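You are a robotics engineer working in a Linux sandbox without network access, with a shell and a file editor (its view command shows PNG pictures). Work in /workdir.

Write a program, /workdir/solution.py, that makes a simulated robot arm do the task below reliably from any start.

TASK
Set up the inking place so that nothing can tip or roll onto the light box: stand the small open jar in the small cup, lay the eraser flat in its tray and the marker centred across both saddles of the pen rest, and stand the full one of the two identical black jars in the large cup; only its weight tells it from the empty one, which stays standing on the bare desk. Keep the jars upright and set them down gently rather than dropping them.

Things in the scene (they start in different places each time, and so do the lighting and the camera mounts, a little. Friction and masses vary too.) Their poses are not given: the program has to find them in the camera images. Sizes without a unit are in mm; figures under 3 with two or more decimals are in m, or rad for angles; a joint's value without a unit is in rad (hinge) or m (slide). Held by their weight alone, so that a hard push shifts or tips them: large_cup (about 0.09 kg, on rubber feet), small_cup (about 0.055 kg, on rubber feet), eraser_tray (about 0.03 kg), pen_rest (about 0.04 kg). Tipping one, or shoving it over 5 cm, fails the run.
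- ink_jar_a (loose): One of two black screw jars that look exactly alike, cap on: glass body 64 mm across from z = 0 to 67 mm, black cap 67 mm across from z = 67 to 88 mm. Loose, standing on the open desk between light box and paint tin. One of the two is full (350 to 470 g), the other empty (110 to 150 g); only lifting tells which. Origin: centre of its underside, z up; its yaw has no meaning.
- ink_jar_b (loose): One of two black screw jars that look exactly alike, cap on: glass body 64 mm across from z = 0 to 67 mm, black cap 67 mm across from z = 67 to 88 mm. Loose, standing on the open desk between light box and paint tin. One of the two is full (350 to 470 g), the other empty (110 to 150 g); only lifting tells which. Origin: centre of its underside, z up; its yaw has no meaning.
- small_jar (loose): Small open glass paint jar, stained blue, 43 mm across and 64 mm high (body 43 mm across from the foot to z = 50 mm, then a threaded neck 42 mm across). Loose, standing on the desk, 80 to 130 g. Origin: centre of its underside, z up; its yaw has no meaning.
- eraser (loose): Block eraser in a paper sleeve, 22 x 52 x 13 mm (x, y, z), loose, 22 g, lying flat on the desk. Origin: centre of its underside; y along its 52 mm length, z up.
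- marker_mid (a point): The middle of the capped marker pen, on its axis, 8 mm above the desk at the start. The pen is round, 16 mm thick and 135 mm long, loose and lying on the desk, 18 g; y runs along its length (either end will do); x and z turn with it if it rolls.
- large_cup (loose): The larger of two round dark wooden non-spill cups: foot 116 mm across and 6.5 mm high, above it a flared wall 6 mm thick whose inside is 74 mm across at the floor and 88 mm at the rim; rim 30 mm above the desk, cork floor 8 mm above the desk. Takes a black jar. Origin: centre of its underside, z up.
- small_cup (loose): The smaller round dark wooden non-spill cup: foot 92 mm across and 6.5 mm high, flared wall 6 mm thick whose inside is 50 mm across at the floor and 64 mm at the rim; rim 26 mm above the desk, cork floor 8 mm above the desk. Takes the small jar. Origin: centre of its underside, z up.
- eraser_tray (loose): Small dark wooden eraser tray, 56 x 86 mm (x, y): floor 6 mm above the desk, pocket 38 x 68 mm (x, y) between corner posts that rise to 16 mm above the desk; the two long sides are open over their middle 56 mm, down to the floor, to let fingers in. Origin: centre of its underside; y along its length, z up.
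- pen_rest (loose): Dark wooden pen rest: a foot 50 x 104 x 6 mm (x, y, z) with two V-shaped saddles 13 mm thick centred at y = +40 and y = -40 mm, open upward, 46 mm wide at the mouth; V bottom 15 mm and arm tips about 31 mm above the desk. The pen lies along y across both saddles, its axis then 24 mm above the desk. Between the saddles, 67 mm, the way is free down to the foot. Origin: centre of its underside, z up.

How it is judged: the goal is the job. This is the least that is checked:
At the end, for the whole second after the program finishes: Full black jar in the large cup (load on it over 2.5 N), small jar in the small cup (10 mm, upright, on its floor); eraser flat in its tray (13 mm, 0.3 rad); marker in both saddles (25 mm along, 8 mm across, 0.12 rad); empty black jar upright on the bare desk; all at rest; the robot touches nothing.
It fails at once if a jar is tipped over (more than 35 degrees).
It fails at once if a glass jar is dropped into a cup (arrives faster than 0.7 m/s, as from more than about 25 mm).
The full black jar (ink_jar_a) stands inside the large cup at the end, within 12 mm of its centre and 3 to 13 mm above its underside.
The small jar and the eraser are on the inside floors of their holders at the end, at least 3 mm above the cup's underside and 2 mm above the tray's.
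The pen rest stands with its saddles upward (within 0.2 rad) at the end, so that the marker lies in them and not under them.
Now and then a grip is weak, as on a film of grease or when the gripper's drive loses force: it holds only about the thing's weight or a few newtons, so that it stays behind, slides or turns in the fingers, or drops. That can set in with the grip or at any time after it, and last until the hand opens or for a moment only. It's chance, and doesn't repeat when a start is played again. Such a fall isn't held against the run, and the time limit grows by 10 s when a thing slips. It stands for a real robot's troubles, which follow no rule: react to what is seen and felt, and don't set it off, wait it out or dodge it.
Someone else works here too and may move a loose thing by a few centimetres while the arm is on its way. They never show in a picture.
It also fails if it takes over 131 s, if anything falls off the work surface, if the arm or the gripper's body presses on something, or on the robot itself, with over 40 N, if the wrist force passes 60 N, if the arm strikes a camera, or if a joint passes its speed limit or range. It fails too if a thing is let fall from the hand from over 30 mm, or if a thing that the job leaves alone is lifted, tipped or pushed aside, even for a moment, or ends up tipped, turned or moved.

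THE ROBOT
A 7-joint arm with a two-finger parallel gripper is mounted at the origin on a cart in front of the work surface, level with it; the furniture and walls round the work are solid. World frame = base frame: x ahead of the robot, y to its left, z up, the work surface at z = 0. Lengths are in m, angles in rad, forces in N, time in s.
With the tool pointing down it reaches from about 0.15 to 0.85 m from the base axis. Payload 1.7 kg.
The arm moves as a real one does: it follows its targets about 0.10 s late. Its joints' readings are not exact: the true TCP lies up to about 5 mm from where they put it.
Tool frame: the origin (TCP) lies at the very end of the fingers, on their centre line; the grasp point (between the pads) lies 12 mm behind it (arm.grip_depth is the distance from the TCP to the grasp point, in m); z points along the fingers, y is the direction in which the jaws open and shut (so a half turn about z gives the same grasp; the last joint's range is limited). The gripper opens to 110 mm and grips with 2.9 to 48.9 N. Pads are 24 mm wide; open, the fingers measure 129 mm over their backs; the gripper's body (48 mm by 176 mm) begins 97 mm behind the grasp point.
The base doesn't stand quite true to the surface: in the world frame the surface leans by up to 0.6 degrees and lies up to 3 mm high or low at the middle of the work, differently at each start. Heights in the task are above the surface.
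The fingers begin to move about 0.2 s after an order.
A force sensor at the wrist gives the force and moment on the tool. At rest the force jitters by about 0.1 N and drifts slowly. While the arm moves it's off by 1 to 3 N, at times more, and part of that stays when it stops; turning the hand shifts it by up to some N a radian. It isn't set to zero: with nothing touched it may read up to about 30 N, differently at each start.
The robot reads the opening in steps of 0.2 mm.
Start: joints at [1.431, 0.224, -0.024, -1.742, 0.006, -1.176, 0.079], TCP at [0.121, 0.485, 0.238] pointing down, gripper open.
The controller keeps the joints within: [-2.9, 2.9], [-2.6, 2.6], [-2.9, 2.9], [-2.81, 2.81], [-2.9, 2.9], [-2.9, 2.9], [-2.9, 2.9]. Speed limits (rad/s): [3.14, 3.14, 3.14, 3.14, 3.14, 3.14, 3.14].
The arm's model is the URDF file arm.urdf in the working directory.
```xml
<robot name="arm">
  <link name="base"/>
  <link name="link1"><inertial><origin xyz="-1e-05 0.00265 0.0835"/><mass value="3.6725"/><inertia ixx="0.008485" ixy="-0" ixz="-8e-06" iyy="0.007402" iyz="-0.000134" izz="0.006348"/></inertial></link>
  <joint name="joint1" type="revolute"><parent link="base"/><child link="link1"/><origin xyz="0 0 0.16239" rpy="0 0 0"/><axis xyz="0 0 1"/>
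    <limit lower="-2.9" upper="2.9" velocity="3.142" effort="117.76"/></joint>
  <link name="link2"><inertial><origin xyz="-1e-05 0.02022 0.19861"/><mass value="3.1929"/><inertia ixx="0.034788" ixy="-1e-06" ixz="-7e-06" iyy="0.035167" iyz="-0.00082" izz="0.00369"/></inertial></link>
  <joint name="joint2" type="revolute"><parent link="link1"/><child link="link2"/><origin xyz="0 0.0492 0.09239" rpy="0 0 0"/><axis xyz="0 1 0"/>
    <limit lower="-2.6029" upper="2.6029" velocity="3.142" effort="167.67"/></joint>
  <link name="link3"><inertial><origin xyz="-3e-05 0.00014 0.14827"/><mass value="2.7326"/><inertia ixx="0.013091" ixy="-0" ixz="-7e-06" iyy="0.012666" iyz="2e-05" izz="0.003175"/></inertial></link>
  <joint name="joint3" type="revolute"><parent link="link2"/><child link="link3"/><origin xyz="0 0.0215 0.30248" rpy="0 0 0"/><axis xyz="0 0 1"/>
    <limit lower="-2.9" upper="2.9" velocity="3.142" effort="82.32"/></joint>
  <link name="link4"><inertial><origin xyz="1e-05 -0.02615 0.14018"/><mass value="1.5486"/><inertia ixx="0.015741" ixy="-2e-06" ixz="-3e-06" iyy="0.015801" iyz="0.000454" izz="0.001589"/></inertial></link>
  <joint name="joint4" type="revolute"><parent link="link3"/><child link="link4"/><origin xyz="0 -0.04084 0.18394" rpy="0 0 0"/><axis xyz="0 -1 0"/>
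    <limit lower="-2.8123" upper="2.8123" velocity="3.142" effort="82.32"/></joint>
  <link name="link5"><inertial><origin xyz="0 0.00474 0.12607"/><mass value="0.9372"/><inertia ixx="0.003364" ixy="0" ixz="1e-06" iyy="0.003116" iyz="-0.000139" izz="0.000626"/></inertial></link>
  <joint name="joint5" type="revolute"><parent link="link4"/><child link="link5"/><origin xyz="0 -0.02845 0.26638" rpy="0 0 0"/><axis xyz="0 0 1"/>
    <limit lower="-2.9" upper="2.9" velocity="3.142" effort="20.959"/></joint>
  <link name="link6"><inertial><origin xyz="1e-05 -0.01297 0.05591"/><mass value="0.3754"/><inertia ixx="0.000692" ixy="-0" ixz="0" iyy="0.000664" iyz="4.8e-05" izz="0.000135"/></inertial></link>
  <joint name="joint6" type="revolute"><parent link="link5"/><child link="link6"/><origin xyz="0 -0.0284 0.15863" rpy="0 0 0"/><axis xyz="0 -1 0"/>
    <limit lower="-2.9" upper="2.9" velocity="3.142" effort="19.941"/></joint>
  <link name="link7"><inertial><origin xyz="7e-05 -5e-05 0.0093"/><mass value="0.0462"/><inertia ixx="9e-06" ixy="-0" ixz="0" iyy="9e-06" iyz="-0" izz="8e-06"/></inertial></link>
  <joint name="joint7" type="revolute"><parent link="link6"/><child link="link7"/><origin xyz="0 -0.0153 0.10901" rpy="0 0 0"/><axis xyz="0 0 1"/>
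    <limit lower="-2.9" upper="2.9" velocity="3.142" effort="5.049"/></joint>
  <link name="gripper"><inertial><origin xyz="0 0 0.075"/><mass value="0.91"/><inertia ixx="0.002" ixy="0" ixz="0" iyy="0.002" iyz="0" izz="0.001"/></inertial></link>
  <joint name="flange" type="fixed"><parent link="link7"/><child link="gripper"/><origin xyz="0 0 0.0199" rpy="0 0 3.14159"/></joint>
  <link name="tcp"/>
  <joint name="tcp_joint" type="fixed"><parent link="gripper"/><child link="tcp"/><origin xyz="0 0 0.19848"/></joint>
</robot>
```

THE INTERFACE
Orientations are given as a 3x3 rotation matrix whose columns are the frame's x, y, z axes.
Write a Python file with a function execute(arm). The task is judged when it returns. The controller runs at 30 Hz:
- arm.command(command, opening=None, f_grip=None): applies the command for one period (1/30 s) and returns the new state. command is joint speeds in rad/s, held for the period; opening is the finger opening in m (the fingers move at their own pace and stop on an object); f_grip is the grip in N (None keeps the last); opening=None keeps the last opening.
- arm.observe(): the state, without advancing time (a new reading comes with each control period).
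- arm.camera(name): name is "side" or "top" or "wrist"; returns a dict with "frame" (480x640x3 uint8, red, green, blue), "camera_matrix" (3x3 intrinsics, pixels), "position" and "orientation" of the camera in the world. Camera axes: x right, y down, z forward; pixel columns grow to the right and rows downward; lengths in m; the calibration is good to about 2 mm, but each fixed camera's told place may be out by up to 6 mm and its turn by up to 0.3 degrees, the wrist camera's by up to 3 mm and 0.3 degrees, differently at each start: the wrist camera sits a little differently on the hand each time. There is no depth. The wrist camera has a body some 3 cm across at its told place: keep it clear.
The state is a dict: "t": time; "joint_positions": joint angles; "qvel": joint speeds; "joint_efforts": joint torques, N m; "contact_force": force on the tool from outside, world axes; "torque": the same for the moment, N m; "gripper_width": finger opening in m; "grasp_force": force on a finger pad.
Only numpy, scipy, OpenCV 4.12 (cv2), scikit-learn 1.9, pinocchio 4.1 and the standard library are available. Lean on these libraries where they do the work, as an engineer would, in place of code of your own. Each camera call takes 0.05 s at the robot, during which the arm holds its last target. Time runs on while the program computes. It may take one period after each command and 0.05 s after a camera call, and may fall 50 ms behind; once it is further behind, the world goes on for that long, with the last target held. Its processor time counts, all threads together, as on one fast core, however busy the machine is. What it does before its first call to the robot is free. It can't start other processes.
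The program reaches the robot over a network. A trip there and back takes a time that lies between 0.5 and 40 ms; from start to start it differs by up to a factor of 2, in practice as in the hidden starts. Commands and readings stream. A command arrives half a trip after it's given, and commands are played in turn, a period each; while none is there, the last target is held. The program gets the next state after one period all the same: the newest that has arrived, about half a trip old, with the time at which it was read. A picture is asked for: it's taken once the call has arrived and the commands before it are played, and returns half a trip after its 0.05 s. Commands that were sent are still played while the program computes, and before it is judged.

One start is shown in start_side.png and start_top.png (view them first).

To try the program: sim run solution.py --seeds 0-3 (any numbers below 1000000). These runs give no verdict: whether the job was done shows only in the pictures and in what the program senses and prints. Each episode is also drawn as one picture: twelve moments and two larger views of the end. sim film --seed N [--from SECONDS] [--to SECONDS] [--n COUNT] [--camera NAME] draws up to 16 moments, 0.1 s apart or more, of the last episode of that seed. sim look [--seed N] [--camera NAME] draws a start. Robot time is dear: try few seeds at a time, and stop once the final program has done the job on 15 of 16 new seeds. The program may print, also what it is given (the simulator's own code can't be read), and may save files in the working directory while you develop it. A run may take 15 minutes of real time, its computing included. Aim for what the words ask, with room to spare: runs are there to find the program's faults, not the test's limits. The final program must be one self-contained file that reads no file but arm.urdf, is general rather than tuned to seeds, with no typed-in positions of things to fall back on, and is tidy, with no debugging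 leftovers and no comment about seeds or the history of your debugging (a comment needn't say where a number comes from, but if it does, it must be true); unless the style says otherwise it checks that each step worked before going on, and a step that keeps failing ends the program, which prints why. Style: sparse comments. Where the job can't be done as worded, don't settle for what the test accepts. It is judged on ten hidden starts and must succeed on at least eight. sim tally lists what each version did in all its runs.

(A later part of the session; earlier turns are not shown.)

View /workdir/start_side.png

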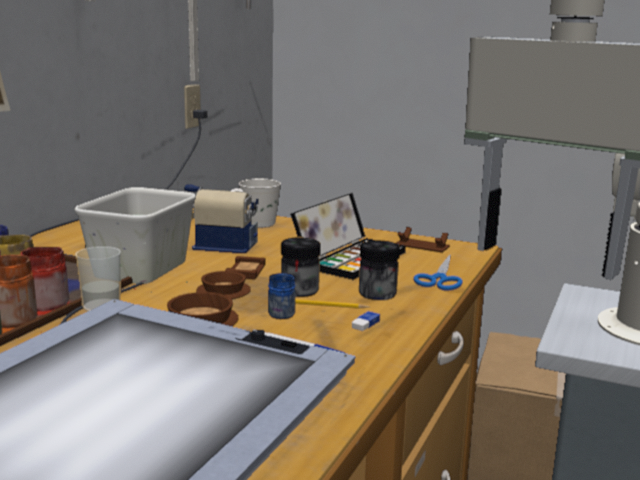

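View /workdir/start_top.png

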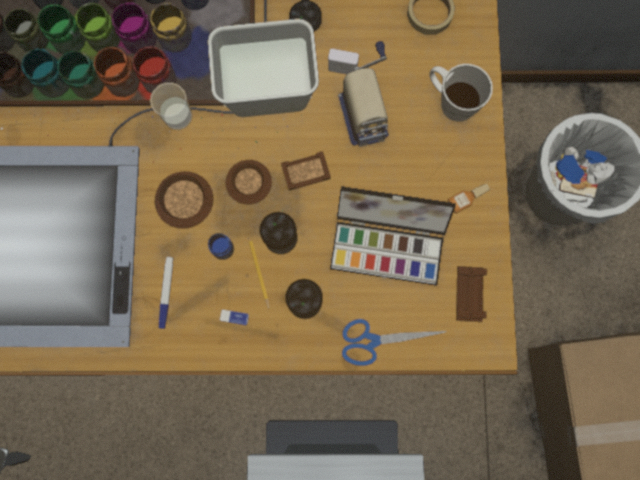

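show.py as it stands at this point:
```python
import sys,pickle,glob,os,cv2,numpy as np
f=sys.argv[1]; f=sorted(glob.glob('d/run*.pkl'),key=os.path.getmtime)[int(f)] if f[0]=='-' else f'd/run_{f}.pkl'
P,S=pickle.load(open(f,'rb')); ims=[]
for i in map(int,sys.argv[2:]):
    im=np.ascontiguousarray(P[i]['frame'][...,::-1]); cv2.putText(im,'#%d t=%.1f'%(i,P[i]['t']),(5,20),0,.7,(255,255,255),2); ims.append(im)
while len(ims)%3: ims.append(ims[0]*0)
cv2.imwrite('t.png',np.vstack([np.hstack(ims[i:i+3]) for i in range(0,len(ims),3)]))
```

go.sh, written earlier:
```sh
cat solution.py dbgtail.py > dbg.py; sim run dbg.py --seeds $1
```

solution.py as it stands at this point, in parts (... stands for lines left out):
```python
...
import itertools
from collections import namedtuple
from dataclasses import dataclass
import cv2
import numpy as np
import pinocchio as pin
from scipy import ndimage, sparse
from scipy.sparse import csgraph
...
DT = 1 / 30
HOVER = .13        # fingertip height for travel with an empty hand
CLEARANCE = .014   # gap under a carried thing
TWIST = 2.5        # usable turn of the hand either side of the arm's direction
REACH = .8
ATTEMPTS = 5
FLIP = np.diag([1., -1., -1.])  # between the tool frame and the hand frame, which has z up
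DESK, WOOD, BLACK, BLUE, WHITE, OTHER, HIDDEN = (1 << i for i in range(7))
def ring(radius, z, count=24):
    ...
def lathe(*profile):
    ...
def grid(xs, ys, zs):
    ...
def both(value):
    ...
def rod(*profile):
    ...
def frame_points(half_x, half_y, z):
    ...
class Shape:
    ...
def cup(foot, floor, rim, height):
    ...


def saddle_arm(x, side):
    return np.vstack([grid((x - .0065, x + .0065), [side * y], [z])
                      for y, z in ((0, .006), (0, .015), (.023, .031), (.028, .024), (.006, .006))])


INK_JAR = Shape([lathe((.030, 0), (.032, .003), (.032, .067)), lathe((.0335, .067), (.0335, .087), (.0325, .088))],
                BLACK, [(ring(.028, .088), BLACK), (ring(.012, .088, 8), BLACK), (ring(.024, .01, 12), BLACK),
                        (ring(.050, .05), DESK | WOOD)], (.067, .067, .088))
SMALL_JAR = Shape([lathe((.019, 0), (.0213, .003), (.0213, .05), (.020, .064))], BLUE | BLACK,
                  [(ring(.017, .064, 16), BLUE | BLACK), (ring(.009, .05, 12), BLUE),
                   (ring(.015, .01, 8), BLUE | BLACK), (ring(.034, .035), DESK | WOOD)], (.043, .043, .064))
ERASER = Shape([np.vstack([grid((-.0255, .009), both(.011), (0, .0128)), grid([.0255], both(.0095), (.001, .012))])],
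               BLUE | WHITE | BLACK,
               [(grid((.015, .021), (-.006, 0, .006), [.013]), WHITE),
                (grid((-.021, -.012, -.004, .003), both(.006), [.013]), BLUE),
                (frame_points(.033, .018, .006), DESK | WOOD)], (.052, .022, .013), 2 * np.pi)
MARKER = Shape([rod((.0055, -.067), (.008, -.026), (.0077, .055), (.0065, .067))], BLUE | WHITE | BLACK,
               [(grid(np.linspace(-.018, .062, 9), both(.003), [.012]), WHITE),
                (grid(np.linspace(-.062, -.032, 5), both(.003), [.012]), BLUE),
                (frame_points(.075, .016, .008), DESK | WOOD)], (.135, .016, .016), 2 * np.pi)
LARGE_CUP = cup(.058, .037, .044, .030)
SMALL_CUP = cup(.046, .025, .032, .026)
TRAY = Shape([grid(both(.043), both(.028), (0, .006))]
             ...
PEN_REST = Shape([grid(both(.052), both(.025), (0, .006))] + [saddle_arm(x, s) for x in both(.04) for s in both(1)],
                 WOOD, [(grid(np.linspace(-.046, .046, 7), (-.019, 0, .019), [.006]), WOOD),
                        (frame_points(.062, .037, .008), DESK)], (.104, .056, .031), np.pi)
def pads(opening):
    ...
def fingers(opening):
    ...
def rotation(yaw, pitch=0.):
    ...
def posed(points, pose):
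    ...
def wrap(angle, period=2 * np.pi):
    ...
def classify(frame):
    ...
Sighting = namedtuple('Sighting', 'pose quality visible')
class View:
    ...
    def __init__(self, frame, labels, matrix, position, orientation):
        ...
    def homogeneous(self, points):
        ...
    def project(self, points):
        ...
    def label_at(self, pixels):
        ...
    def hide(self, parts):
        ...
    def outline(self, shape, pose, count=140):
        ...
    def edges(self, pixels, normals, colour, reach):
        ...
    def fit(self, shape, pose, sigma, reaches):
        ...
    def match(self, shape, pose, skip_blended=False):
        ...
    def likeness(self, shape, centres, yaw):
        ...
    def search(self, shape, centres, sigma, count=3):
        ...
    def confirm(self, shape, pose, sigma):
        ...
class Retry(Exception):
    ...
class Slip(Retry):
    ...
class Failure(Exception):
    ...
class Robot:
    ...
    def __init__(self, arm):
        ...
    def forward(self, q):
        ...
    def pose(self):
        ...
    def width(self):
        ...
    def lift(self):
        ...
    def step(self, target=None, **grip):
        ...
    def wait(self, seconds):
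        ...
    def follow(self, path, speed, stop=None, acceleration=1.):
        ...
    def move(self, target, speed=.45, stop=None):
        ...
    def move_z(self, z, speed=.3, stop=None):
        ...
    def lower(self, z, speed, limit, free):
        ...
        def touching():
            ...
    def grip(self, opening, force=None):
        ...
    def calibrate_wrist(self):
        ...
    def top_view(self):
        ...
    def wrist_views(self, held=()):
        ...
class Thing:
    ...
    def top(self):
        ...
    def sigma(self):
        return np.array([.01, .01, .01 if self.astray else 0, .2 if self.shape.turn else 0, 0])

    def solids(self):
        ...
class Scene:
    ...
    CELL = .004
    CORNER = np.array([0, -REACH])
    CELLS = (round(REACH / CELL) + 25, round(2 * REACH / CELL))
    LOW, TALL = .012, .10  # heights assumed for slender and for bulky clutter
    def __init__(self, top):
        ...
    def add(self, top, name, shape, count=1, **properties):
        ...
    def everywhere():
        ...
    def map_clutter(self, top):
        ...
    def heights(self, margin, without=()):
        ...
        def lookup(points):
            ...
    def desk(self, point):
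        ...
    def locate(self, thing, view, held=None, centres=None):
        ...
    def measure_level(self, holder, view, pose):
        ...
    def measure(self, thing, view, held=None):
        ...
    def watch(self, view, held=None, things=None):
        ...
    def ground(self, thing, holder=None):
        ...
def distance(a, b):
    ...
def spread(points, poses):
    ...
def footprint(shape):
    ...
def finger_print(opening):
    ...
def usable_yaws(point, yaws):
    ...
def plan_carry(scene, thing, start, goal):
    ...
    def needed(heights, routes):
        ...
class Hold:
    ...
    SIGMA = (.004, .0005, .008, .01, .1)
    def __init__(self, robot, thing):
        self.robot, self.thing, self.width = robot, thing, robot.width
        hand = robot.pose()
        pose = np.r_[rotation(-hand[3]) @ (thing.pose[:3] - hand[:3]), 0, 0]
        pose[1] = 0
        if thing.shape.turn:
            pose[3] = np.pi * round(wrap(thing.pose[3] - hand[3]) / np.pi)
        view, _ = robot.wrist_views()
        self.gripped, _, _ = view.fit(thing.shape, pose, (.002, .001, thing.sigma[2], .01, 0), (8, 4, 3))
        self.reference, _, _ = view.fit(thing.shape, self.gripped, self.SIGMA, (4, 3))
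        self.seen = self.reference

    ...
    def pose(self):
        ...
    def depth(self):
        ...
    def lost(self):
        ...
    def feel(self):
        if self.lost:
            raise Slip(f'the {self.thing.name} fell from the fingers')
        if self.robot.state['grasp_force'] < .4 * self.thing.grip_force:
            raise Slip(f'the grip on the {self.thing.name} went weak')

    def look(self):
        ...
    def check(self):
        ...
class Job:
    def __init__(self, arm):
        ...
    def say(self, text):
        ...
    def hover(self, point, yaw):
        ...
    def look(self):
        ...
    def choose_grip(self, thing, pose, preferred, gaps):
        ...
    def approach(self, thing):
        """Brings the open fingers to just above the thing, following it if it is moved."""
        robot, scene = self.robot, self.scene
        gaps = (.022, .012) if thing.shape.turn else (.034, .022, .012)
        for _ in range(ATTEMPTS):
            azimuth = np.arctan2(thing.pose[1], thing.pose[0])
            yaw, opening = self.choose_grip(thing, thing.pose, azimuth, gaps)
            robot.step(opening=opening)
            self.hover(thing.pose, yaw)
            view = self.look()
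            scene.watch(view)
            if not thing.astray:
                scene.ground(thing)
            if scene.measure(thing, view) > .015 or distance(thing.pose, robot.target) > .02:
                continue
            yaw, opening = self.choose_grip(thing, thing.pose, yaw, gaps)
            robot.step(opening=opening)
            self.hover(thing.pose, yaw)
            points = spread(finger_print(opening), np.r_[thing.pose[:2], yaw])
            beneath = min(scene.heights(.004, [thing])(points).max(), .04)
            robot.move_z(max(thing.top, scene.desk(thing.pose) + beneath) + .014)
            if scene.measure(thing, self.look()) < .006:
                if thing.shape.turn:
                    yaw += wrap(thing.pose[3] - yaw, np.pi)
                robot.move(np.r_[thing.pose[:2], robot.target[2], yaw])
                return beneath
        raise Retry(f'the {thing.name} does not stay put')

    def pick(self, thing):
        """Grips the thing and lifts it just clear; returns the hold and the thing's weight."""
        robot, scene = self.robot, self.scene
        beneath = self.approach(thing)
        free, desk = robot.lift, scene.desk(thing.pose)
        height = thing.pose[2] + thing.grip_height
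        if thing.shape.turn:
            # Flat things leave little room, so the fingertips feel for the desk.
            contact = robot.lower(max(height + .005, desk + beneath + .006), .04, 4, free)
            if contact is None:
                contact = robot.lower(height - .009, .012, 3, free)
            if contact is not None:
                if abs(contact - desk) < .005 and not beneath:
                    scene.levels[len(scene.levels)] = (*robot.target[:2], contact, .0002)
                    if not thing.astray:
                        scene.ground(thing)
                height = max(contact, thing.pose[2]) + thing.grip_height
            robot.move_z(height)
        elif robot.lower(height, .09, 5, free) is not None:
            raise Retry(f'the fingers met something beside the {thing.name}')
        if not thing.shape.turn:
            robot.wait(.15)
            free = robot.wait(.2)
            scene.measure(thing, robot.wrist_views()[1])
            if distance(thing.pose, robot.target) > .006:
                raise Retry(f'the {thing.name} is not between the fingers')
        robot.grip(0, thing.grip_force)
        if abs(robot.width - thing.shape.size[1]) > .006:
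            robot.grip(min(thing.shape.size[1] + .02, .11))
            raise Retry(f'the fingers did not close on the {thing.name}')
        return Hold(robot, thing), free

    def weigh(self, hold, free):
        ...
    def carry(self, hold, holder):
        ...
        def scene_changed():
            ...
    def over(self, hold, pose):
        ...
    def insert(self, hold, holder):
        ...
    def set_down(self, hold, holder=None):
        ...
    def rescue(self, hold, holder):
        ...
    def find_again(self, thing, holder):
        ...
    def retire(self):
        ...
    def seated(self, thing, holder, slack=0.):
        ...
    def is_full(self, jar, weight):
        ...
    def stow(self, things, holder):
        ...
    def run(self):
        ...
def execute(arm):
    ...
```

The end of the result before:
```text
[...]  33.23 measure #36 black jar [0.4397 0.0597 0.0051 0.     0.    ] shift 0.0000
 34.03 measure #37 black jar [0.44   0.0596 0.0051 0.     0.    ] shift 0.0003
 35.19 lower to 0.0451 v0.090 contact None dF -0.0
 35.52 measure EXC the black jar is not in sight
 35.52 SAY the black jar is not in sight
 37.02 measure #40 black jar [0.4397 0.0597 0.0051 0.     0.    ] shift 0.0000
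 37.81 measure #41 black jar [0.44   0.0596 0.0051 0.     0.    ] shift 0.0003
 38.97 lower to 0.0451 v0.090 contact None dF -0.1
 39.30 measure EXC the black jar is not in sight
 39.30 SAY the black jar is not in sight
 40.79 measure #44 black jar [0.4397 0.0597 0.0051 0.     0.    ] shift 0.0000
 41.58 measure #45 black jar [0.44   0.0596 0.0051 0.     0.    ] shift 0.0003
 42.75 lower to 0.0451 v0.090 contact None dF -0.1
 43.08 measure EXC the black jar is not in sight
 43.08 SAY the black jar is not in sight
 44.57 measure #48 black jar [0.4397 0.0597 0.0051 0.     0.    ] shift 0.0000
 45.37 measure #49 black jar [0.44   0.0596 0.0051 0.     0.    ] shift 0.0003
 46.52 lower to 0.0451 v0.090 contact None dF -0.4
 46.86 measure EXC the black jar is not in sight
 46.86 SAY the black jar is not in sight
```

```bash
cd /workdir; cp $(ls -t d/run*.pkl|head -1) d/a1.pkl; cat > t6.py <<'E'
exec(open('t5.py').read().split('W=[V')[0])
np.set_printoptions(precision=4)
A,S=pickle.load(open('d/a1.pkl','rb'))
v=V(A[34]); p=np.array([.44,.0596,.0051,0,0]); r=v.fit(INK_JAR,p,[.01,.01,0,0,0],(22,11,3)); print(r,v.likeness(INK_JAR,r[0][None,:3],0))
for pts,col in INK_JAR.marks: print(v.label_at(v.project(pts+p[:3])))
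for s in S:
    if 12.2<s['t']<13.1: print('%.2f'%s['t'],s['contact_force'],s['grasp_force'],s['gripper_width'])
E
python t6.py; python show.py -1 15 20 30 31 33 34
```

View /workdir/t.png

```text
(array([0.441 , 0.0593, 0.0051, 0.    , 0.    ]), np.float64(0.5833333333333334), np.float64(1.0)) [0.8804]
[4 4 4 4 4 4 4 4 4 4 4 4 4 4 4 4 4 4 4 4 4 4 4 4]
[4 4 4 4 4 4 4 4]
[4 4 4 4 4 4 4 4 4 4 4 4]
[ 1  1  1  1  1  1 64 64  1  4  4  4  4  4  4  4  1  1 64 64  1  1  1  1]
12.22 [  4.1387  11.5801 -19.4315] 6.3881367444992065 0.020864
12.26 [  4.1279  12.3392 -19.7479] 6.388424411416054 0.020864
12.29 [  3.9676  11.804  -19.8546] 6.388469114899635 0.020864
12.32 [  4.0035  11.9088 -19.6187] 6.388437822461128 0.020864
12.36 [  4.282   11.8946 -19.6135] 6.388006210327148 0.020864
12.39 [  4.0385  11.8638 -19.5587] 6.388222798705101 0.020864
12.43 [  3.9813  12.0153 -19.5675] 6.3883379101753235 0.020864
12.46 [  3.7391  11.9673 -19.3174] 6.388588920235634 0.020864
12.49 [  3.9879  12.1639 -19.2991] 6.388311088085175 0.020864
12.53 [  4.1222  12.1785 -19.3716] 6.388200893998146 0.020864
12.56 [  4.239  12.218 -19.389] 6.388069465756416 0.020864
12.59 [  4.0587  12.0741 -19.4823] 6.388203576207161 0.020864
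12.62 [  4.1466  11.7909 -19.3704] 6.387929543852806 0.020864
12.66 [  4.3544  11.5683 -19.2306] 6.3878607004880905 0.020864
12.69 [  3.9228  11.4835 -18.6497] 6.387986317276955 0.020864
12.72 [  4.008   11.6281 -18.4591] 6.388453915715218 0.020864
12.76 [  3.8222  11.6529 -18.3625] 6.388103663921356 0.020864
12.79 [  3.8199  11.9984 -18.6275] 6.38847179710865 0.020864
12.82 [  4.0872  11.7378 -18.644 ] 6.38799212872982 0.020864
12.86 [  3.9288  11.6123 -18.7552] 6.388182118535042 0.020864
12.89 [  2.7489  11.3593 -12.5707] 9.712459160029994 0.020864
12.93 [  4.2215  11.1094 -12.3117] 7.882124363579592 0.021027
12.96 [  4.3317  11.4404 -12.3038] 6.992535969942324 0.021027
12.99 [  4.2566  11.4018 -12.0751] 6.7536030015632775 0.021027
13.03 [  4.1986  11.3517 -12.2302] 6.611699783437501 0.021027
13.06 [  4.1938  11.464  -12.2686] 6.522151370358529 0.021027
13.09 [  4.1299  11.5751 -12.1962] 6.462416112323552 0.021027
```

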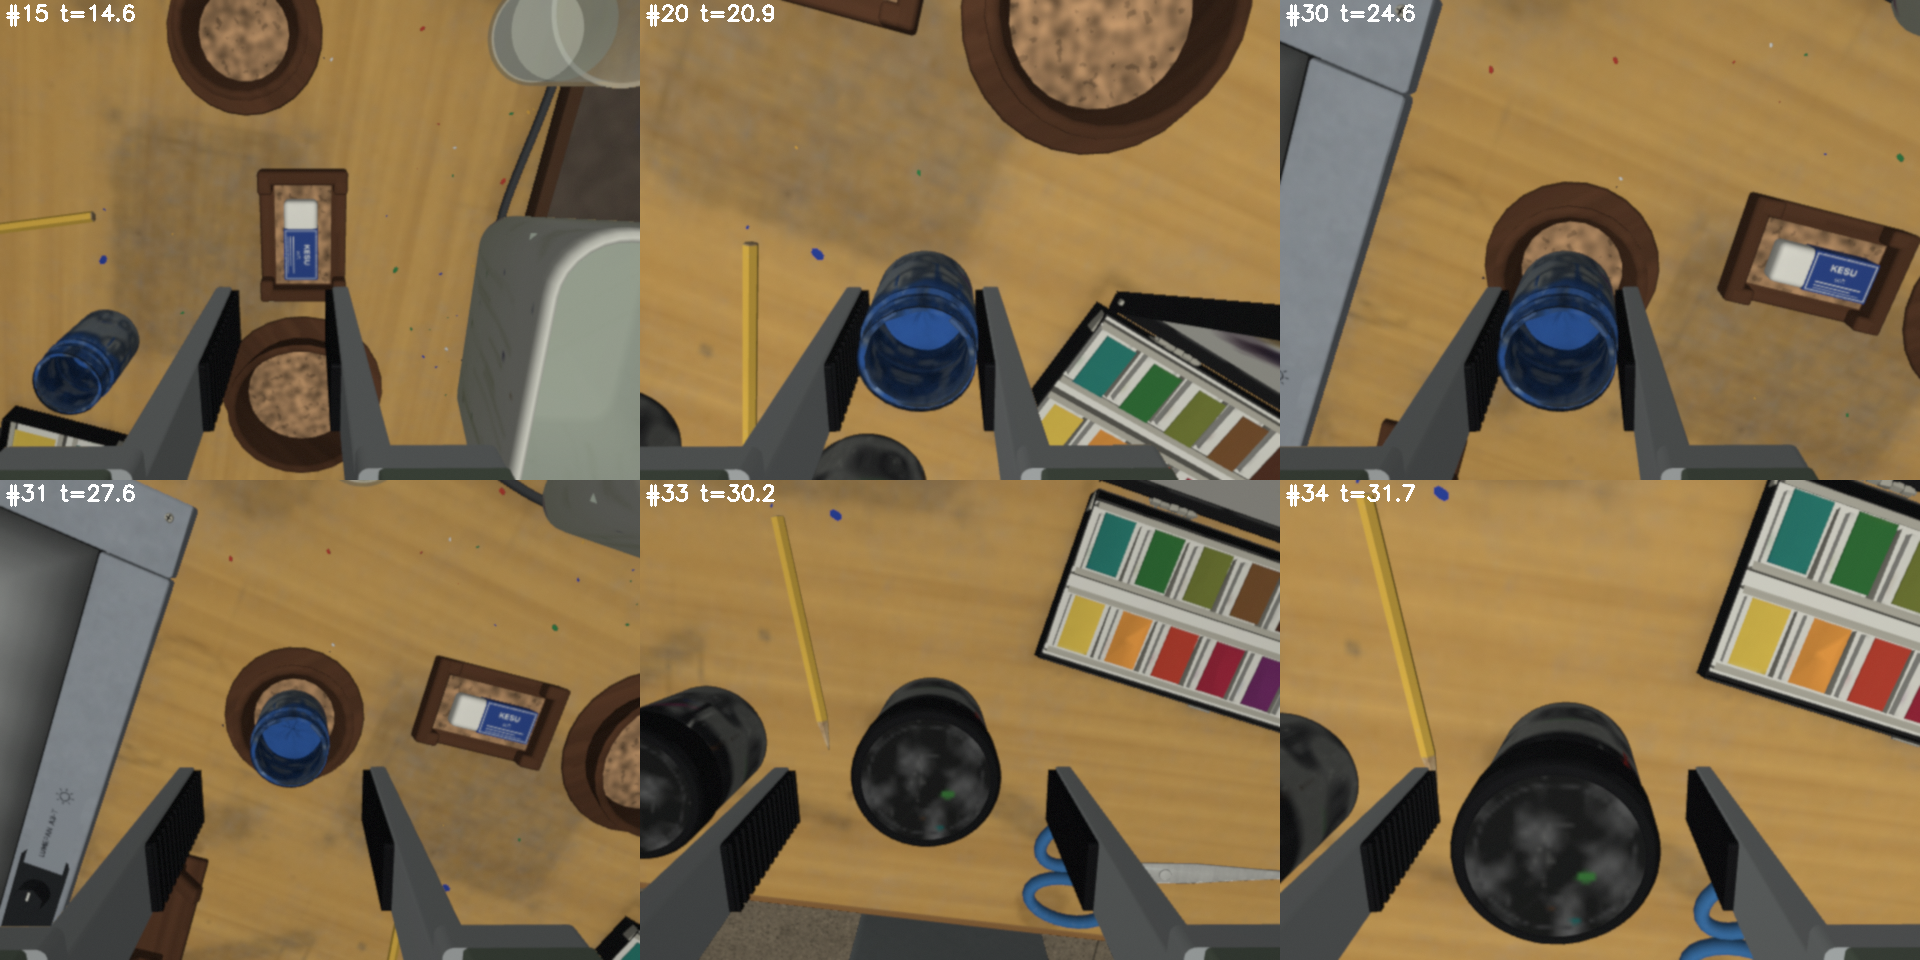

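```bash
cd /workdir; cat > t6.py <<'E'
exec(open('t5.py').read().split('W=[V')[0])
np.set_printoptions(precision=4)
A,S=pickle.load(open('d/a1.pkl','rb'))
from scipy.optimize import minimize
def mk(d): return Shape([lathe((d[0],0),(d[1],d[2]),(d[1],.067)),lathe((d[3],.067),(d[3],d[4]),(d[5],.088))],BLACK,[],())
Wp=[p for p in P if p['name']=='wrist']
data=[(V(A[i]),[.44,.0596,.0045,0,0]) for i in(32,33,34)]+[(V(Wp[i]),[.415,.191,.0052,0,0]) for i in(3,4,15,16)]
def cost(d,show=False):
    c=0
    for v,p in data:
        sh=mk(d/1e3); q,m,_=v.fit(sh,p,[.01,.01,.001,0,0],(12,5,4)); pts,px,n=v.outline(sh,q); o,_=v.edges(px,n,BLACK,5); c+=np.nanmean(np.minimum(o**2,6))
        if show: print(q,m,np.nanstd(o))
    return c
d=np.array([30,32,3,33.5,87,32.5]); cost(d,1)
r=minimize(cost,d,method='Powell',options=dict(maxfev=300,xtol=.05),bounds=[(26,32),(31,33),(1,8),(32.5,34.5),(83,88),(29,34)]); print(r.x); cost(r.x,1)
print([ (round(s['t'],2),round(s['grasp_force'],1)) for s in S if 6.5<s['t']<12.3][::6])
E
python t6.py
```

```text
[0.439  0.0596 0.0035 0.     0.    ] 0.9869281045751634 0.7094920922868927
[0.439  0.0595 0.0033 0.     0.    ] 0.987012987012987 0.7654982924200545
[0.439  0.0592 0.0028 0.     0.    ] 0.8397435897435898 1.019409702015662
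[0.4163 0.1896 0.0039 0.     0.    ] 0.9433962264150944 0.8652929958286671
[0.4156 0.1902 0.0047 0.     0.    ] 0.9395973154362416 0.8124262519033667
[0.4148 0.1911 0.0052 0.     0.    ] 1.0 0.40717847291642084
[0.4153 0.1908 0.004  0.     0.    ] 0.9493670886075949 0.6787583237072939
[28.3146 32.2361  7.6099 33.3109 86.0902 30.2132]
[0.4392 0.0597 0.0051 0.     0.    ] 1.0 0.5675328670883153
[0.4393 0.0595 0.005  0.     0.    ] 1.0 0.6170401452299069
[0.4394 0.0592 0.0044 0.     0.    ] 0.9743589743589743 0.7396374784499739
[0.4169 0.1895 0.0059 0.     0.    ] 0.9810126582278481 0.7970138252160305
[0.4158 0.1902 0.0063 0.     0.    ] 0.94 0.7525854195095396
[0.4149 0.1915 0.007  0.     0.    ] 1.0 0.33315556539223773
[0.4154 0.1915 0.0058 0.     0.    ] 0.9554140127388535 0.47384561300978545
[(6.53, 0.0), (6.73, 0.0), (6.93, 15.0), (7.19, 6.4), (7.39, 6.4), (7.59, 6.4), (7.79, 6.4), (7.99, 6.4), (8.31, 6.4), (8.51, 6.4), (8.77, 6.4), (9.03, 6.4), (9.22, 6.4), (9.49, 6.4), (9.75, 6.4), (9.95, 6.4), (10.21, 6.4), (10.47, 6.4), (10.68, 6.4), (10.88, 6.4), (11.13, 6.4), (11.33, 6.4), (11.59, 6.4), (11.79, 6.4), (11.99, 6.4), (12.19, 6.4)]
```

```bash
cd /workdir; python - <<'E'
s=open('solution.py').read()
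s=s.replace("lathe((.030, 0), (.032, .003), (.032, .067)), lathe((.0335, .067), (.0335, .087), (.0325, .088))","lathe((.0285, 0), (.032, .007), (.032, .067)), lathe((.0333, .067), (.0333, .086), (.0305, .088))")
s=s.replace(".01 if self.astray else 0,",".01 if self.astray else .0015,").replace("< .4 * self.thing.grip_force","< .7 * self.thing.grip_force")
s=s.replace("(.002, .001, thing.sigma[2], .01, 0)","(.002, .001, .01 * thing.astray, .01, 0)")
s=s.replace('''        robot.grip(0, thing.grip_force)
''','''        if not thing.astray:
            scene.ground(thing)
        robot.grip(0, thing.grip_force)
''')
s=s.replace("height = max(contact, thing.pose[2]) + thing.grip_height","height = max(contact, thing.pose[2] - .003) + thing.grip_height")
open('solution.py','w').write(s)
E
sh go.sh 0-1; for f in $(ls -t d/run*.txt|head -2); do echo $f; grep -v ' loc \|level' $f; done
```

```text
seed 0: stopped at 63.95 s: the program stopped with an error, or used up its computing time (63.95 s, 0.95 s of it while the program computed)
  peaks (forces smoothed over 0.04 s; joint_speed as a share of its limit): {'wrist_N': 11.17, 'joint_speed': 0.59}
  printed:
    Traceback (most recent call last):
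      File "/workdir/dbg.py", line 1033, in execute
        open(n+'.txt','w').write('\n'.join(_LOG)+'\n'); pickle.dump((_PICS,_ST),open(n+'.pkl','wb'))
                                                        ~~~~~~~~~~~^^^^^^^^^^^^^^^^^^^^^^^^^^^^^^^^^
    OSError: [Errno 27] File too large
     13.9 s: the eraser is in the eraser tray
     27.0 s: the small jar is in the small cup
     32.7 s: this black jar weighs 4.2 N
     41.9 s: the black jar is in the large cup
     61.8 s: the marker is in the pen rest
     63.9 s: everything is in its place
    d/run_2280155
seed 1: stopped at 85.15 s: the program stopped with an error, or used up its computing time (85.15 s, 1.0 s of it while the program computed)
  peaks (forces smoothed over 0.04 s; joint_speed as a share of its limit): {'wrist_N': 11.26, 'joint_speed': 0.72}
  printed:
    Traceback (most recent call last):
      File "/workdir/dbg.py", line 1033, in execute
        open(n+'.txt','w').write('\n'.join(_LOG)+'\n'); pickle.dump((_PICS,_ST),open(n+'.pkl','wb'))
                                                        ~~~~~~~~~~~^^^^^^^^^^^^^^^^^^^^^^^^^^^^^^^^^
    OSError: [Errno 27] File too large
      9.2 s: the grip on the eraser went weak
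     25.4 s: the eraser is in the eraser tray
     31.4 s: this black jar weighs 1.7 N
     39.3 s: this black jar weighs 3.6 N
     48.0 s: the black jar is in the large cup
     62.4 s: the small jar is in the small cup
     82.1 s: the marker is in the pen rest
     85.1 s: everything is in its place
    d/run_2280659
seed 0 drawn, picture: /workdir/pics/film_14_0.png
seed 1 drawn, picture: /workdir/pics/film_14_1.png
2 run
d/run_2280659.txt
  0.00 mount [-0.0008  0.0013  0.0006]
  3.10 measure #2 eraser [ 0.5466  0.0952 -0.0004  1.5135  0.    ] shift 0.0114
  4.53 measure #3 eraser [ 0.5467  0.0948 -0.0013  1.5099  0.    ] shift 0.0004
  5.48 lower to 0.0062 v0.040 contact None dF 0.1
  6.05 lower to -0.0078 v0.012 contact 0.0019133645580469705 dF 12.2
  6.72 grip (0, 15) 0.020701 [0.5465 0.0949 0.0044 1.5099]
  6.72 hold eraser [ 0.001  -0.0001 -0.0025  0.0011  0.    ] [ 0.0013 -0.0001 -0.0031  0.0023 -0.0669]
  7.82 inhand #5 [ 0.0004 -0.0001  0.0007  0.0007 -0.0158] False z0.018
  7.82 weight 0.06
  8.39 inhand #7 [ 0.0004 -0.0001  0.0008  0.0007 -0.0174] False z0.018
  8.75 inhand #8 [ 0.0004 -0.0001  0.0009  0.0011 -0.0161] False z0.018
  9.12 inhand #9 [ 0.0004 -0.0001  0.0008  0.0002 -0.0141] False z0.020
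  9.12 MOVED
  9.25 SAY the grip on the eraser went weak
  9.35 inhand #10 [ 0.0003 -0.0001 -0.0021  0.0002 -0.0021] False z0.020
  9.57 inhand #11 [ 0.0003 -0.0001 -0.0021  0.0003 -0.0022] False z0.020
 10.20 lower to 0.0115 v0.040 contact None dF 0.3
 10.77 lower to 0.0025 v0.012 contact 0.007297779347591293 dF 4.8
 11.23 grip (0.034701,) 0.034556 [0.6056 0.1372 0.0069 1.8778]
 12.40 seated eraser False [0.0017 0.0733 0.0042] -0.160
 14.80 measure #13 eraser [0.6055 0.1383 0.0013 1.8807 0.    ] shift 0.0006
 16.07 measure #14 eraser [ 0.6052  0.1388 -0.0008  1.8817  0.    ] shift 0.0007
 16.99 lower to 0.0079 v0.040 contact None dF -0.1
 17.73 lower to -0.0073 v0.012 contact 0.0016155623037246991 dF 8.6
 18.32 grip (0, 15) 0.020701 [ 0.6049  0.1387  0.004  -1.2598]
 18.32 hold eraser [ 0.0006 -0.0001 -0.0023  3.1414  0.    ] [-0.0003  0.0002 -0.0057  3.1416  0.0172]
 19.42 inhand #16 [-0.0001  0.0001 -0.0003 -0.0009 -0.0072] False z0.018
 19.42 weight 0.45
 20.07 inhand #18 [-0.0002  0.0001 -0.0003 -0.0008 -0.0071] False z0.028
 20.43 inhand #19 [ 0.0002  0.0001  0.0005 -0.0014  0.0107] False z0.030
 20.78 inhand #20 [-0.0003  0.0001 -0.0007 -0.0006 -0.0115] False z0.030
 21.27 inhand #21 [-0.0003  0.0001 -0.0008 -0.0006 -0.0111] False z0.030
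 21.27 measure #21 eraser tray [0.6708 0.1714 0.0001 2.0327 0.    ] shift 0.0020
 21.71 inhand #22 [-0.0003  0.0001 -0.0007 -0.0007 -0.0104] False z0.030
 21.71 measure #22 eraser tray [0.6696 0.1736 0.0006 2.0363 0.    ] shift 0.0025
 22.13 inhand #23 [-0.0002 -0.      0.0009  0.001  -0.057 ] False z0.030
 22.13 measure #23 eraser tray [0.6698 0.1733 0.0007 2.0365 0.    ] shift 0.0003
 22.99 lower to 0.0155 v0.040 contact None dF 0.2
 23.73 lower to 0.0065 v0.012 contact 0.009471777434178541 dF 7.0
 24.19 grip (0.034701,) 0.034556 [ 0.6698  0.1738  0.0092 -1.1057]
 25.36 seated eraser True [ 0.0026 -0.0004  0.0049] 0.006
 25.36 SAY the eraser is in the eraser tray
 27.12 measure #25 black jar [0.5286 0.2089 0.0032 0.     0.    ] shift 0.0109
 28.15 measure #26 black jar [0.5288 0.2088 0.003  0.     0.    ] shift 0.0003
 29.31 lower to 0.0430 v0.090 contact None dF 0.2
 29.64 measure #27 black jar [0.5289 0.2086 0.002  0.     0.    ] shift 0.0001
 30.27 grip (0, 30) 0.065363 [0.529  0.2086 0.0433 0.3948]
 30.27 hold black jar [-0.0003 -0.0002 -0.0416 -0.0001  0.    ] [-0.0003 -0.0003 -0.041  -0.0003  0.0092]
 31.36 inhand #29 [ 0.     -0.     -0.0001 -0.0004 -0.0014] False z0.057
 31.36 weight 1.65
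 31.36 SAY this black jar weighs 1.7 N
 31.99 lower to 0.0484 v0.040 contact None dF -0.0
 32.62 lower to 0.0394 v0.012 contact 0.04330276863910115 dF 9.7
 33.16 grip (0.087363,) 0.087205 [0.5291 0.2088 0.0431 0.395 ]
 35.06 measure #30 black jar [0.4131 0.2113 0.0032 0.     0.    ] shift 0.0103
 36.08 measure #31 black jar [0.4133 0.2111 0.0032 0.     0.    ] shift 0.0003
 37.24 lower to 0.0432 v0.090 contact None dF -0.1
 37.58 measure #32 black jar [0.4134 0.211  0.0024 0.     0.    ] shift 0.0001
 38.20 grip (0, 30) 0.065037 [0.4135 0.2111 0.0435 0.4947]
 38.20 hold black jar [-0.0007  0.0004 -0.0418 -0.0001  0.    ] [-0.0005  0.0004 -0.0414 -0.0003  0.0006]
 39.30 inhand #34 [-0.     -0.      0.0001 -0.0003  0.0013] False z0.057
 39.30 weight 3.58
 39.30 SAY this black jar weighs 3.6 N
 39.89 inhand #36 [ 0.      0.      0.0002 -0.0004  0.0019] False z0.057
 40.25 inhand #37 [-0.     -0.     -0.     -0.0002  0.0001] False z0.058
 40.62 inhand #38 [-0.     -0.      0.     -0.0002  0.0007] False z0.069
 40.98 inhand #39 [-0.      0.0001 -0.      0.      0.0006] False z0.069
 41.34 inhand #40 [-0.     -0.     -0.     -0.0001  0.0014] False z0.069
 41.70 inhand #41 [-0.      0.0001  0.0003 -0.0005  0.0023] False z0.057
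 42.07 inhand #42 [ 0.      0.0001  0.0001 -0.0004  0.0013] False z0.057
 42.43 inhand #43 [-0.     -0.      0.     -0.0002  0.0005] False z0.072
 42.79 inhand #44 [-0.      0.0001 -0.0001 -0.0001  0.0013] False z0.086
 43.15 inhand #45 [ 0.0001  0.      0.0002 -0.0006  0.0033] False z0.086
 43.52 inhand #46 [ 0.0001  0.0001 -0.0001 -0.0002 -0.0017] False z0.086
 44.05 inhand #47 [-0.0001  0.     -0.0001 -0.0003  0.0018] False z0.086
 44.05 measure #47 large cup [ 0.686   0.0368 -0.0005  0.      0.    ] shift 0.0120
 44.64 inhand #48 [-0.0001 -0.     -0.     -0.0007  0.003 ] False z0.086
 44.64 measure #48 large cup [ 0.6859  0.0368 -0.0008  0.      0.    ] shift 0.0001
 45.90 lower to 0.0551 v0.040 contact None dF 0.3
 46.50 lower to 0.0461 v0.012 contact 0.050521682128207374 dF 7.4
 47.03 grip (0.087037,) 0.086879 [0.6871 0.0368 0.0505 0.495 ]
 48.03 seated black jar True [0.0005 0.0001 0.0107] 0.494
 48.03 SAY the black jar is in the large cup
 49.66 measure #50 small jar [0.4262 0.0458 0.0015 0.     0.    ] shift 0.0098
 50.86 measure #51 small jar [0.4259 0.0457 0.0006 0.     0.    ] shift 0.0003
 51.92 lower to 0.0266 v0.090 contact None dF 0.1
 52.25 measure #52 small jar [0.4256 0.0456 0.     0.     0.    ] shift 0.0003
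 52.84 grip (0, 18) 0.042217000000000005 [0.4261 0.0455 0.0269 0.1288]
 52.84 hold small jar [ 0.0009  0.0003 -0.0249  0.0003  0.    ] [-0.0005  0.0002 -0.0242  0.0004  0.0395]
 53.93 inhand #54 [ 0.     -0.      0.0002  0.0002  0.0028] False z0.041
 53.93 weight 1.33
 54.42 inhand #56 [ 0.     -0.      0.0003  0.0002  0.0028] False z0.041
 54.77 inhand #57 [ 0.     -0.      0.0003  0.0002  0.0036] False z0.041
 55.13 inhand #58 [ 0.     -0.      0.0002  0.0003  0.0022] False z0.041
 55.50 inhand #59 [ 0.     -0.      0.0002  0.0001  0.0018] False z0.040
 55.86 inhand #60 [ 0.     -0.      0.      0.0002  0.0013] False z0.040
 56.22 inhand #61 [ 0.     -0.      0.0001  0.0003  0.0012] False z0.040
 56.58 inhand #62 [ 0.     -0.      0.0001  0.0002  0.0022] False z0.044
 56.94 inhand #63 [ 0.0002 -0.0001  0.0007  0.0002  0.007 ] False z0.057
 57.31 inhand #64 [ 0.0002 -0.0001  0.0005  0.0003  0.0063] False z0.064
 57.67 inhand #65 [ 0.0001 -0.      0.0002  0.0002  0.0027] False z0.065
 58.02 inhand #66 [ 0.0001 -0.      0.0005  0.0003  0.0065] False z0.065
 58.52 inhand #67 [ 0.0001 -0.      0.0004  0.0002  0.0041] False z0.065
 58.52 measure #67 small cup [ 0.6291  0.2771 -0.0008  0.      0.    ] shift 0.0113
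 59.12 inhand #68 [ 0.0001 -0.0001  0.0005  0.0003  0.0057] False z0.065
 59.12 measure #68 small cup [ 0.629   0.2771 -0.0006  0.      0.    ] shift 0.0001
 60.28 lower to 0.0371 v0.040 contact None dF 0.1
 60.75 lower to 0.0281 v0.012 contact 0.0343912412852988 dF 7.2
 61.28 grip (0.064217,) 0.064059 [0.6283 0.2767 0.0342 0.1287]
 62.35 seated small jar True [-0.0011 -0.0002  0.0092] 0.129
 62.35 SAY the small jar is in the small cup
 63.81 measure #70 marker [0.4386 0.3252 0.0012 0.0291 0.    ] shift 0.0105
 65.24 measure #71 marker [0.4393 0.3248 0.0025 0.0295 0.    ] shift 0.0008
 66.24 lower to 0.0095 v0.040 contact None dF 0.1
 67.04 lower to -0.0045 v0.012 contact 0.0025408691631015334 dF 11.5
 67.67 grip (0, 15) 0.015159 [0.4389 0.3246 0.0045 0.0297]
 67.67 hold marker [ 0.0006  0.0002 -0.002  -0.0066  0.    ] [ 0.0002  0.0004 -0.0041 -0.0027  0.0444]
 68.77 inhand #73 [-0.0002 -0.     -0.0002  0.004   0.0318] False z0.019
 68.77 weight 0.27
 69.43 inhand #75 [-0.0001 -0.     -0.0002  0.0035  0.0285] False z0.020
 69.80 inhand #76 [-0.0001 -0.     -0.0002  0.0036  0.0292] False z0.020
 70.16 inhand #77 [-0.0001 -0.      0.      0.0038  0.03  ] False z0.020
 70.52 inhand #78 [ 0.     -0.     -0.0001  0.0014  0.0107] False z0.020
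 70.88 inhand #79 [-0.0001 -0.     -0.0001  0.004   0.0321] False z0.020
 71.25 inhand #80 [-0.0001 -0.     -0.0001  0.0038  0.0312] False z0.020
 71.61 inhand #81 [-0.0001 -0.      0.      0.0039  0.0293] False z0.020
 71.97 inhand #82 [-0.0001 -0.      0.      0.0038  0.0301] False z0.020
 72.33 inhand #83 [-0.0001 -0.      0.      0.0036  0.0312] False z0.020
 72.69 inhand #84 [-0.0001  0.     -0.0001  0.0035  0.0301] False z0.019
 73.05 inhand #85 [-0.0001 -0.      0.0002  0.0038  0.0294] False z0.019
 73.41 inhand #86 [-0.0001 -0.      0.0001  0.0039  0.0312] False z0.019
 73.77 inhand #87 [-0.0001 -0.      0.      0.0036  0.0309] False z0.019
 74.13 inhand #88 [-0.0002  0.     -0.0001  0.004   0.0327] False z0.019
 74.49 inhand #89 [-0.0001  0.     -0.0001  0.0038  0.0312] False z0.019
 74.85 inhand #90 [-0.0002  0.     -0.0002  0.0041  0.0336] False z0.019
 75.21 inhand #91 [-0.0002 -0.     -0.0001  0.0041  0.0324] False z0.029
 75.58 inhand #92 [-0.0002  0.     -0.0001  0.0041  0.0325] False z0.047
 75.93 inhand #93 [-0.0003  0.     -0.0001  0.0041  0.0327] False z0.049
 76.29 inhand #94 [-0.0005  0.     -0.0005  0.003   0.026 ] False z0.049
 76.65 inhand #95 [-0.0005  0.0001 -0.0005  0.0034  0.0255] False z0.049
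 77.02 inhand #96 [-0.0005  0.0001 -0.0005  0.0031  0.0229] False z0.049
 77.38 inhand #97 [-0.0005  0.0001 -0.0003  0.0033  0.0225] False z0.049
 77.74 inhand #98 [-0.0003  0.     -0.0003  0.0046  0.0359] False z0.049
 78.10 inhand #99 [-0.0002  0.0001 -0.0003  0.0047  0.035 ] False z0.049
 78.10 measure #99 pen rest [ 0.4837 -0.2705  0.0006 -0.0123  0.    ] shift 0.0114
 78.70 inhand #100 [-0.0002  0.0001 -0.0006  0.0039  0.0315] False z0.049
 78.70 measure #100 pen rest [ 0.4837 -0.2705  0.001  -0.0101  0.    ] shift 0.0000
 79.80 lower to 0.0258 v0.040 contact None dF -0.4
 80.47 lower to 0.0168 v0.012 contact 0.02034048900038246 dF 6.5
 80.93 grip (0.029159,) 0.029014 [ 0.4834 -0.271   0.02   -0.0075]
 82.07 seated marker True [-0.0005  0.0001  0.0158] 0.001
 82.07 SAY the marker is in the pen rest
 85.09 seated eraser True [ 0.0026 -0.0004  0.0049] 0.006
 85.09 seated black jar True [0.0005 0.0001 0.0107] 0.494
 85.09 seated small jar True [-0.0011 -0.0002  0.0092] 0.129
 85.09 seated marker True [-0.0005  0.0001  0.0158] 0.001
 85.09 SAY everything is in its place
d/run_2280155.txt
  0.00 mount [-0.0012 -0.0016  0.001 ]
  2.93 measure #2 eraser [0.5267 0.235  0.0033 1.1796 0.    ] shift 0.0064
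  4.29 measure #3 eraser [0.5272 0.2345 0.0026 1.1778 0.    ] shift 0.0006
  5.22 lower to 0.0101 v0.040 contact None dF 0.1
  5.83 lower to -0.0039 v0.012 contact 0.005815893573591552 dF 10.2
  6.49 grip (0, 15) 0.020701 [0.5274 0.2346 0.0086 1.1775]
  6.49 hold eraser [ 0.0009  0.0001 -0.0028 -0.0003  0.    ] [ 0.0013  0.0001 -0.003   0.0005 -0.0739]
  7.58 inhand #5 [ 0.0005 -0.0001  0.0009  0.0005 -0.0176] False z0.022
  7.58 weight 0.18
  8.10 inhand #7 [ 0.0005 -0.0001  0.0009  0.0006 -0.0177] False z0.022
  8.46 inhand #8 [ 0.0005 -0.0001  0.0009 -0.0001 -0.017 ] False z0.022
  8.82 inhand #9 [ 0.0005 -0.0001  0.0009  0.0004 -0.0156] False z0.022
  9.18 inhand #10 [ 0.0004 -0.0001  0.0008  0.0022 -0.0092] False z0.021
  9.54 inhand #11 [ 0.0005 -0.0001  0.0009  0.002  -0.0111] False z0.033
  9.90 inhand #12 [ 0.0004 -0.0002  0.0011  0.0022 -0.0004] False z0.033
 10.43 inhand #13 [ 0.0005 -0.0002  0.0013  0.0013 -0.0038] False z0.032
 10.43 measure #13 eraser tray [0.6764 0.1637 0.0046 1.7175 0.    ] shift 0.0054
 10.93 inhand #14 [ 0.0005 -0.0002  0.0012  0.0021 -0.005 ] False z0.032
 10.93 measure #14 eraser tray [0.6764 0.1639 0.0051 1.7193 0.    ] shift 0.0002
 11.85 lower to 0.0160 v0.040 contact None dF 0.3
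 12.25 lower to 0.0070 v0.012 contact 0.0143409244435522 dF 7.9
 12.72 grip (0.034701,) 0.034556 [0.677  0.1626 0.0141 1.7174]
 13.88 seated eraser True [-0.0012 -0.0002  0.0038] 0.003
 13.88 SAY the eraser is in the eraser tray
 15.68 measure #16 small jar [0.5596 0.0733 0.0058 0.     0.    ] shift 0.0049
 17.14 measure #17 small jar [0.5597 0.0731 0.0055 0.     0.    ] shift 0.0003
 18.20 lower to 0.0315 v0.090 contact None dF -0.4
 18.53 measure #18 small jar [0.5598 0.0728 0.0049 0.     0.    ] shift 0.0004
 19.13 grip (0, 18) 0.042706 [0.5601 0.0732 0.032  0.3955]
 19.13 hold small jar [ 0.0001 -0.0002 -0.0265 -0.0001  0.    ] [-0.0014 -0.0001 -0.0268 -0.001   0.0284]
 20.23 inhand #20 [-0.0001  0.     -0.0002 -0.0009 -0.0012] False z0.046
 20.23 weight 0.92
 20.79 inhand #22 [-0.0001  0.     -0.0001 -0.0009 -0.001 ] False z0.046
 21.15 inhand #23 [-0.      0.     -0.     -0.001   0.0006] False z0.046
 21.51 inhand #24 [-0.      0.     -0.0001 -0.001  -0.0007] False z0.046
 21.88 inhand #25 [-0.      0.     -0.0001 -0.001   0.0004] False z0.046
 22.23 inhand #26 [-0.      0.      0.     -0.0011  0.0011] False z0.067
 22.59 inhand #27 [ 0.0001  0.     -0.0002 -0.0007 -0.004 ] False z0.067
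 22.96 inhand #28 [-0.0001  0.     -0.0004 -0.0008 -0.003 ] False z0.067
 23.38 inhand #29 [-0.0001  0.     -0.0003 -0.0008 -0.0021] False z0.067
 23.38 measure #29 small cup [0.631  0.2802 0.005  0.     0.    ] shift 0.0069
 23.91 inhand #30 [-0.0001  0.     -0.0005 -0.0008 -0.0039] False z0.067
 23.91 measure #30 small cup [0.6312 0.2803 0.0049 0.     0.    ] shift 0.0001
 24.94 lower to 0.0447 v0.040 contact None dF -0.0
 25.41 lower to 0.0357 v0.012 contact 0.04199831016505534 dF 7.5
 25.94 grip (0.064706,) 0.06454800000000001 [0.6317 0.2805 0.0418 0.3952]
 26.98 seated small jar True [-0.0007  0.      0.01  ] 0.394
 26.98 SAY the small jar is in the small cup
 28.63 measure #32 black jar [0.4393 0.0597 0.0053 0.     0.    ] shift 0.0033
 29.56 measure #33 black jar [0.4394 0.0595 0.0051 0.     0.    ] shift 0.0002
 30.69 lower to 0.0451 v0.090 contact None dF 0.6
 31.02 measure #34 black jar [0.4394 0.0592 0.0043 0.     0.    ] shift 0.0003
 31.65 grip (0, 30) 0.064874 [0.4399 0.0596 0.0456 0.1399]
 31.65 hold black jar [-0.0001  0.0001 -0.0406 -0.0004  0.    ] [-0.0007  0.0002 -0.0416 -0.0003 -0.0017]
 32.74 inhand #36 [-0.      0.     -0.0001  0.0001 -0.0013] False z0.059
 32.74 weight 4.22
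 32.74 SAY this black jar weighs 4.2 N
 33.26 inhand #38 [-0.      0.     -0.0001  0.0001 -0.0011] False z0.060
 33.62 inhand #39 [-0.      0.     -0.0001  0.0001 -0.0016] False z0.060
 33.98 inhand #40 [-0.      0.     -0.0001  0.0002 -0.0017] False z0.060
 34.34 inhand #41 [ 0.      0.0001  0.      0.0004 -0.0007] False z0.060
 34.70 inhand #42 [ 0.      0.0001  0.      0.0001 -0.0016] False z0.060
 35.07 inhand #43 [-0.      0.     -0.0002  0.0002 -0.0017] False z0.059
 35.42 inhand #44 [ 0.      0.     -0.0001  0.0003 -0.0017] False z0.059
 35.78 inhand #45 [ 0.     -0.     -0.0001  0.0003 -0.0009] False z0.059
 36.15 inhand #46 [ 0.     -0.     -0.0002  0.0002 -0.0019] False z0.066
 36.51 inhand #47 [ 0.      0.     -0.0001  0.0002 -0.0012] False z0.085
 36.87 inhand #48 [ 0.0001  0.     -0.0001  0.0003 -0.0024] False z0.085
 37.23 inhand #49 [ 0.     -0.      0.0001  0.0003  0.0026] False z0.085
 37.59 inhand #50 [ 0.      0.     -0.0001  0.0001 -0.0003] False z0.085
 37.95 inhand #51 [-0.      0.      0.0001 -0.0002  0.0035] False z0.085
 38.28 inhand #52 [-0.      0.      0.0001 -0.0002  0.0025] False z0.085
 38.28 measure #52 large cup [0.697  0.0513 0.0036 0.     0.    ] shift 0.0057
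 38.77 inhand #53 [ 0.      0.      0.0001 -0.0002  0.0028] False z0.085
 38.77 measure #53 large cup [0.697  0.0513 0.0037 0.     0.    ] shift 0.0001
 39.93 lower to 0.0570 v0.040 contact None dF 0.3
 40.37 lower to 0.0480 v0.012 contact 0.054820196675579747 dF 7.1
 40.90 grip (0.086874,) 0.086716 [0.6977 0.051  0.0547 0.1394]
 41.90 seated black jar True [-0.0001 -0.0003  0.0106] 0.139
 41.90 SAY the black jar is in the large cup
 43.80 measure #55 marker [ 0.4475 -0.2641  0.0029  0.0025  0.    ] shift 0.0043
 45.09 measure #56 marker [ 0.4476 -0.2647  0.0029  0.003   0.    ] shift 0.0006
 46.08 lower to 0.0099 v0.040 contact None dF -0.0
 46.88 lower to -0.0041 v0.012 contact 0.002945762894188214 dF 13.4
 47.52 grip (0, 15) 0.015159 [ 0.4476 -0.2648  0.0051  0.0031]
 47.52 hold marker [ 0.0002  0.0004 -0.0021 -0.0074  0.    ] [-0.0002  0.0006 -0.0047 -0.0051  0.0396]
 48.62 inhand #58 [-0.0001  0.0001 -0.0005  0.0005  0.007 ] False z0.019
 48.62 weight 0.14
 49.24 inhand #60 [-0.0001  0.0001 -0.0005  0.0004  0.0063] False z0.020
 49.61 inhand #61 [-0.      0.0001 -0.0005  0.0005  0.0068] False z0.020
 49.97 inhand #62 [-0.      0.0001 -0.0005  0.0005  0.0061] False z0.020
 50.33 inhand #63 [ 0.      0.0001 -0.0005  0.0006  0.0063] False z0.020
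 50.69 inhand #64 [ 0.      0.0001 -0.0005  0.0006  0.0064] False z0.020
 51.05 inhand #65 [ 0.      0.     -0.0005  0.0006  0.0066] False z0.020
 51.41 inhand #66 [ 0.      0.     -0.0005  0.0006  0.0063] False z0.020
 51.77 inhand #67 [ 0.0001  0.     -0.0005  0.0007  0.0077] False z0.020
 52.13 inhand #68 [ 0.      0.     -0.0005  0.0006  0.0068] False z0.021
 52.49 inhand #69 [ 0.0001  0.0001 -0.0005  0.0006  0.007 ] False z0.021
 52.86 inhand #70 [ 0.0001  0.     -0.0004  0.0005  0.0057] False z0.021
 53.22 inhand #71 [ 0.0001  0.     -0.0004  0.0006  0.0061] False z0.021
 53.58 inhand #72 [-0.      0.0001 -0.0005  0.0005  0.0065] False z0.021
 53.94 inhand #73 [-0.      0.0001 -0.0004  0.0002  0.0072] False z0.021
 54.30 inhand #74 [-0.      0.0001 -0.0005  0.0002  0.0083] False z0.021
 54.66 inhand #75 [-0.      0.     -0.0004  0.0003  0.008 ] False z0.021
 55.02 inhand #76 [-0.      0.     -0.0003  0.0006  0.0069] False z0.028
 55.38 inhand #77 [-0.     -0.     -0.0002  0.0005  0.0052] False z0.033
 55.74 inhand #78 [-0.     -0.     -0.0002  0.0005  0.0059] False z0.033
 56.11 inhand #79 [-0.     -0.     -0.0003  0.0004  0.0054] False z0.032
 56.47 inhand #80 [-0.      0.     -0.0006  0.0003  0.006 ] False z0.023
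 56.83 inhand #81 [-0.0001  0.     -0.0006  0.0005  0.0132] False z0.047
 57.19 inhand #82 [-0.      0.0001 -0.0002 -0.001   0.0066] False z0.048
 57.55 inhand #83 [ 0.0001 -0.0001  0.0005 -0.001  -0.0061] False z0.048
 57.91 inhand #84 [ 0.0001 -0.0001  0.0006 -0.0009 -0.0077] False z0.048
 58.21 inhand #85 [ 0.0001 -0.0001  0.0006 -0.0009 -0.0075] False z0.048
 58.21 measure #85 pen rest [0.4553 0.317  0.0052 0.1015 0.    ] shift 0.0048
 58.70 inhand #86 [ 0.0001 -0.0001  0.0006 -0.0009 -0.0078] False z0.048
 58.70 measure #86 pen rest [0.4552 0.3169 0.0052 0.1026 0.    ] shift 0.0001
 59.69 lower to 0.0281 v0.040 contact None dF 0.3
 60.26 lower to 0.0191 v0.012 contact 0.024095298333707965 dF 9.0
 60.73 grip (0.029159,) 0.029014 [0.4553 0.317  0.0238 0.111 ]
 61.83 seated marker True [-0.0001 -0.0003  0.0165] 0.003
 61.83 SAY the marker is in the pen rest
 63.89 seated eraser True [-0.0012 -0.0002  0.0038] 0.003
 63.89 seated small jar True [-0.0007  0.      0.01  ] 0.394
 63.89 seated black jar True [-0.0001 -0.0003  0.0106] 0.139
 63.89 seated marker True [-0.0001 -0.0003  0.0165] 0.003
 63.89 SAY everything is in its place
```

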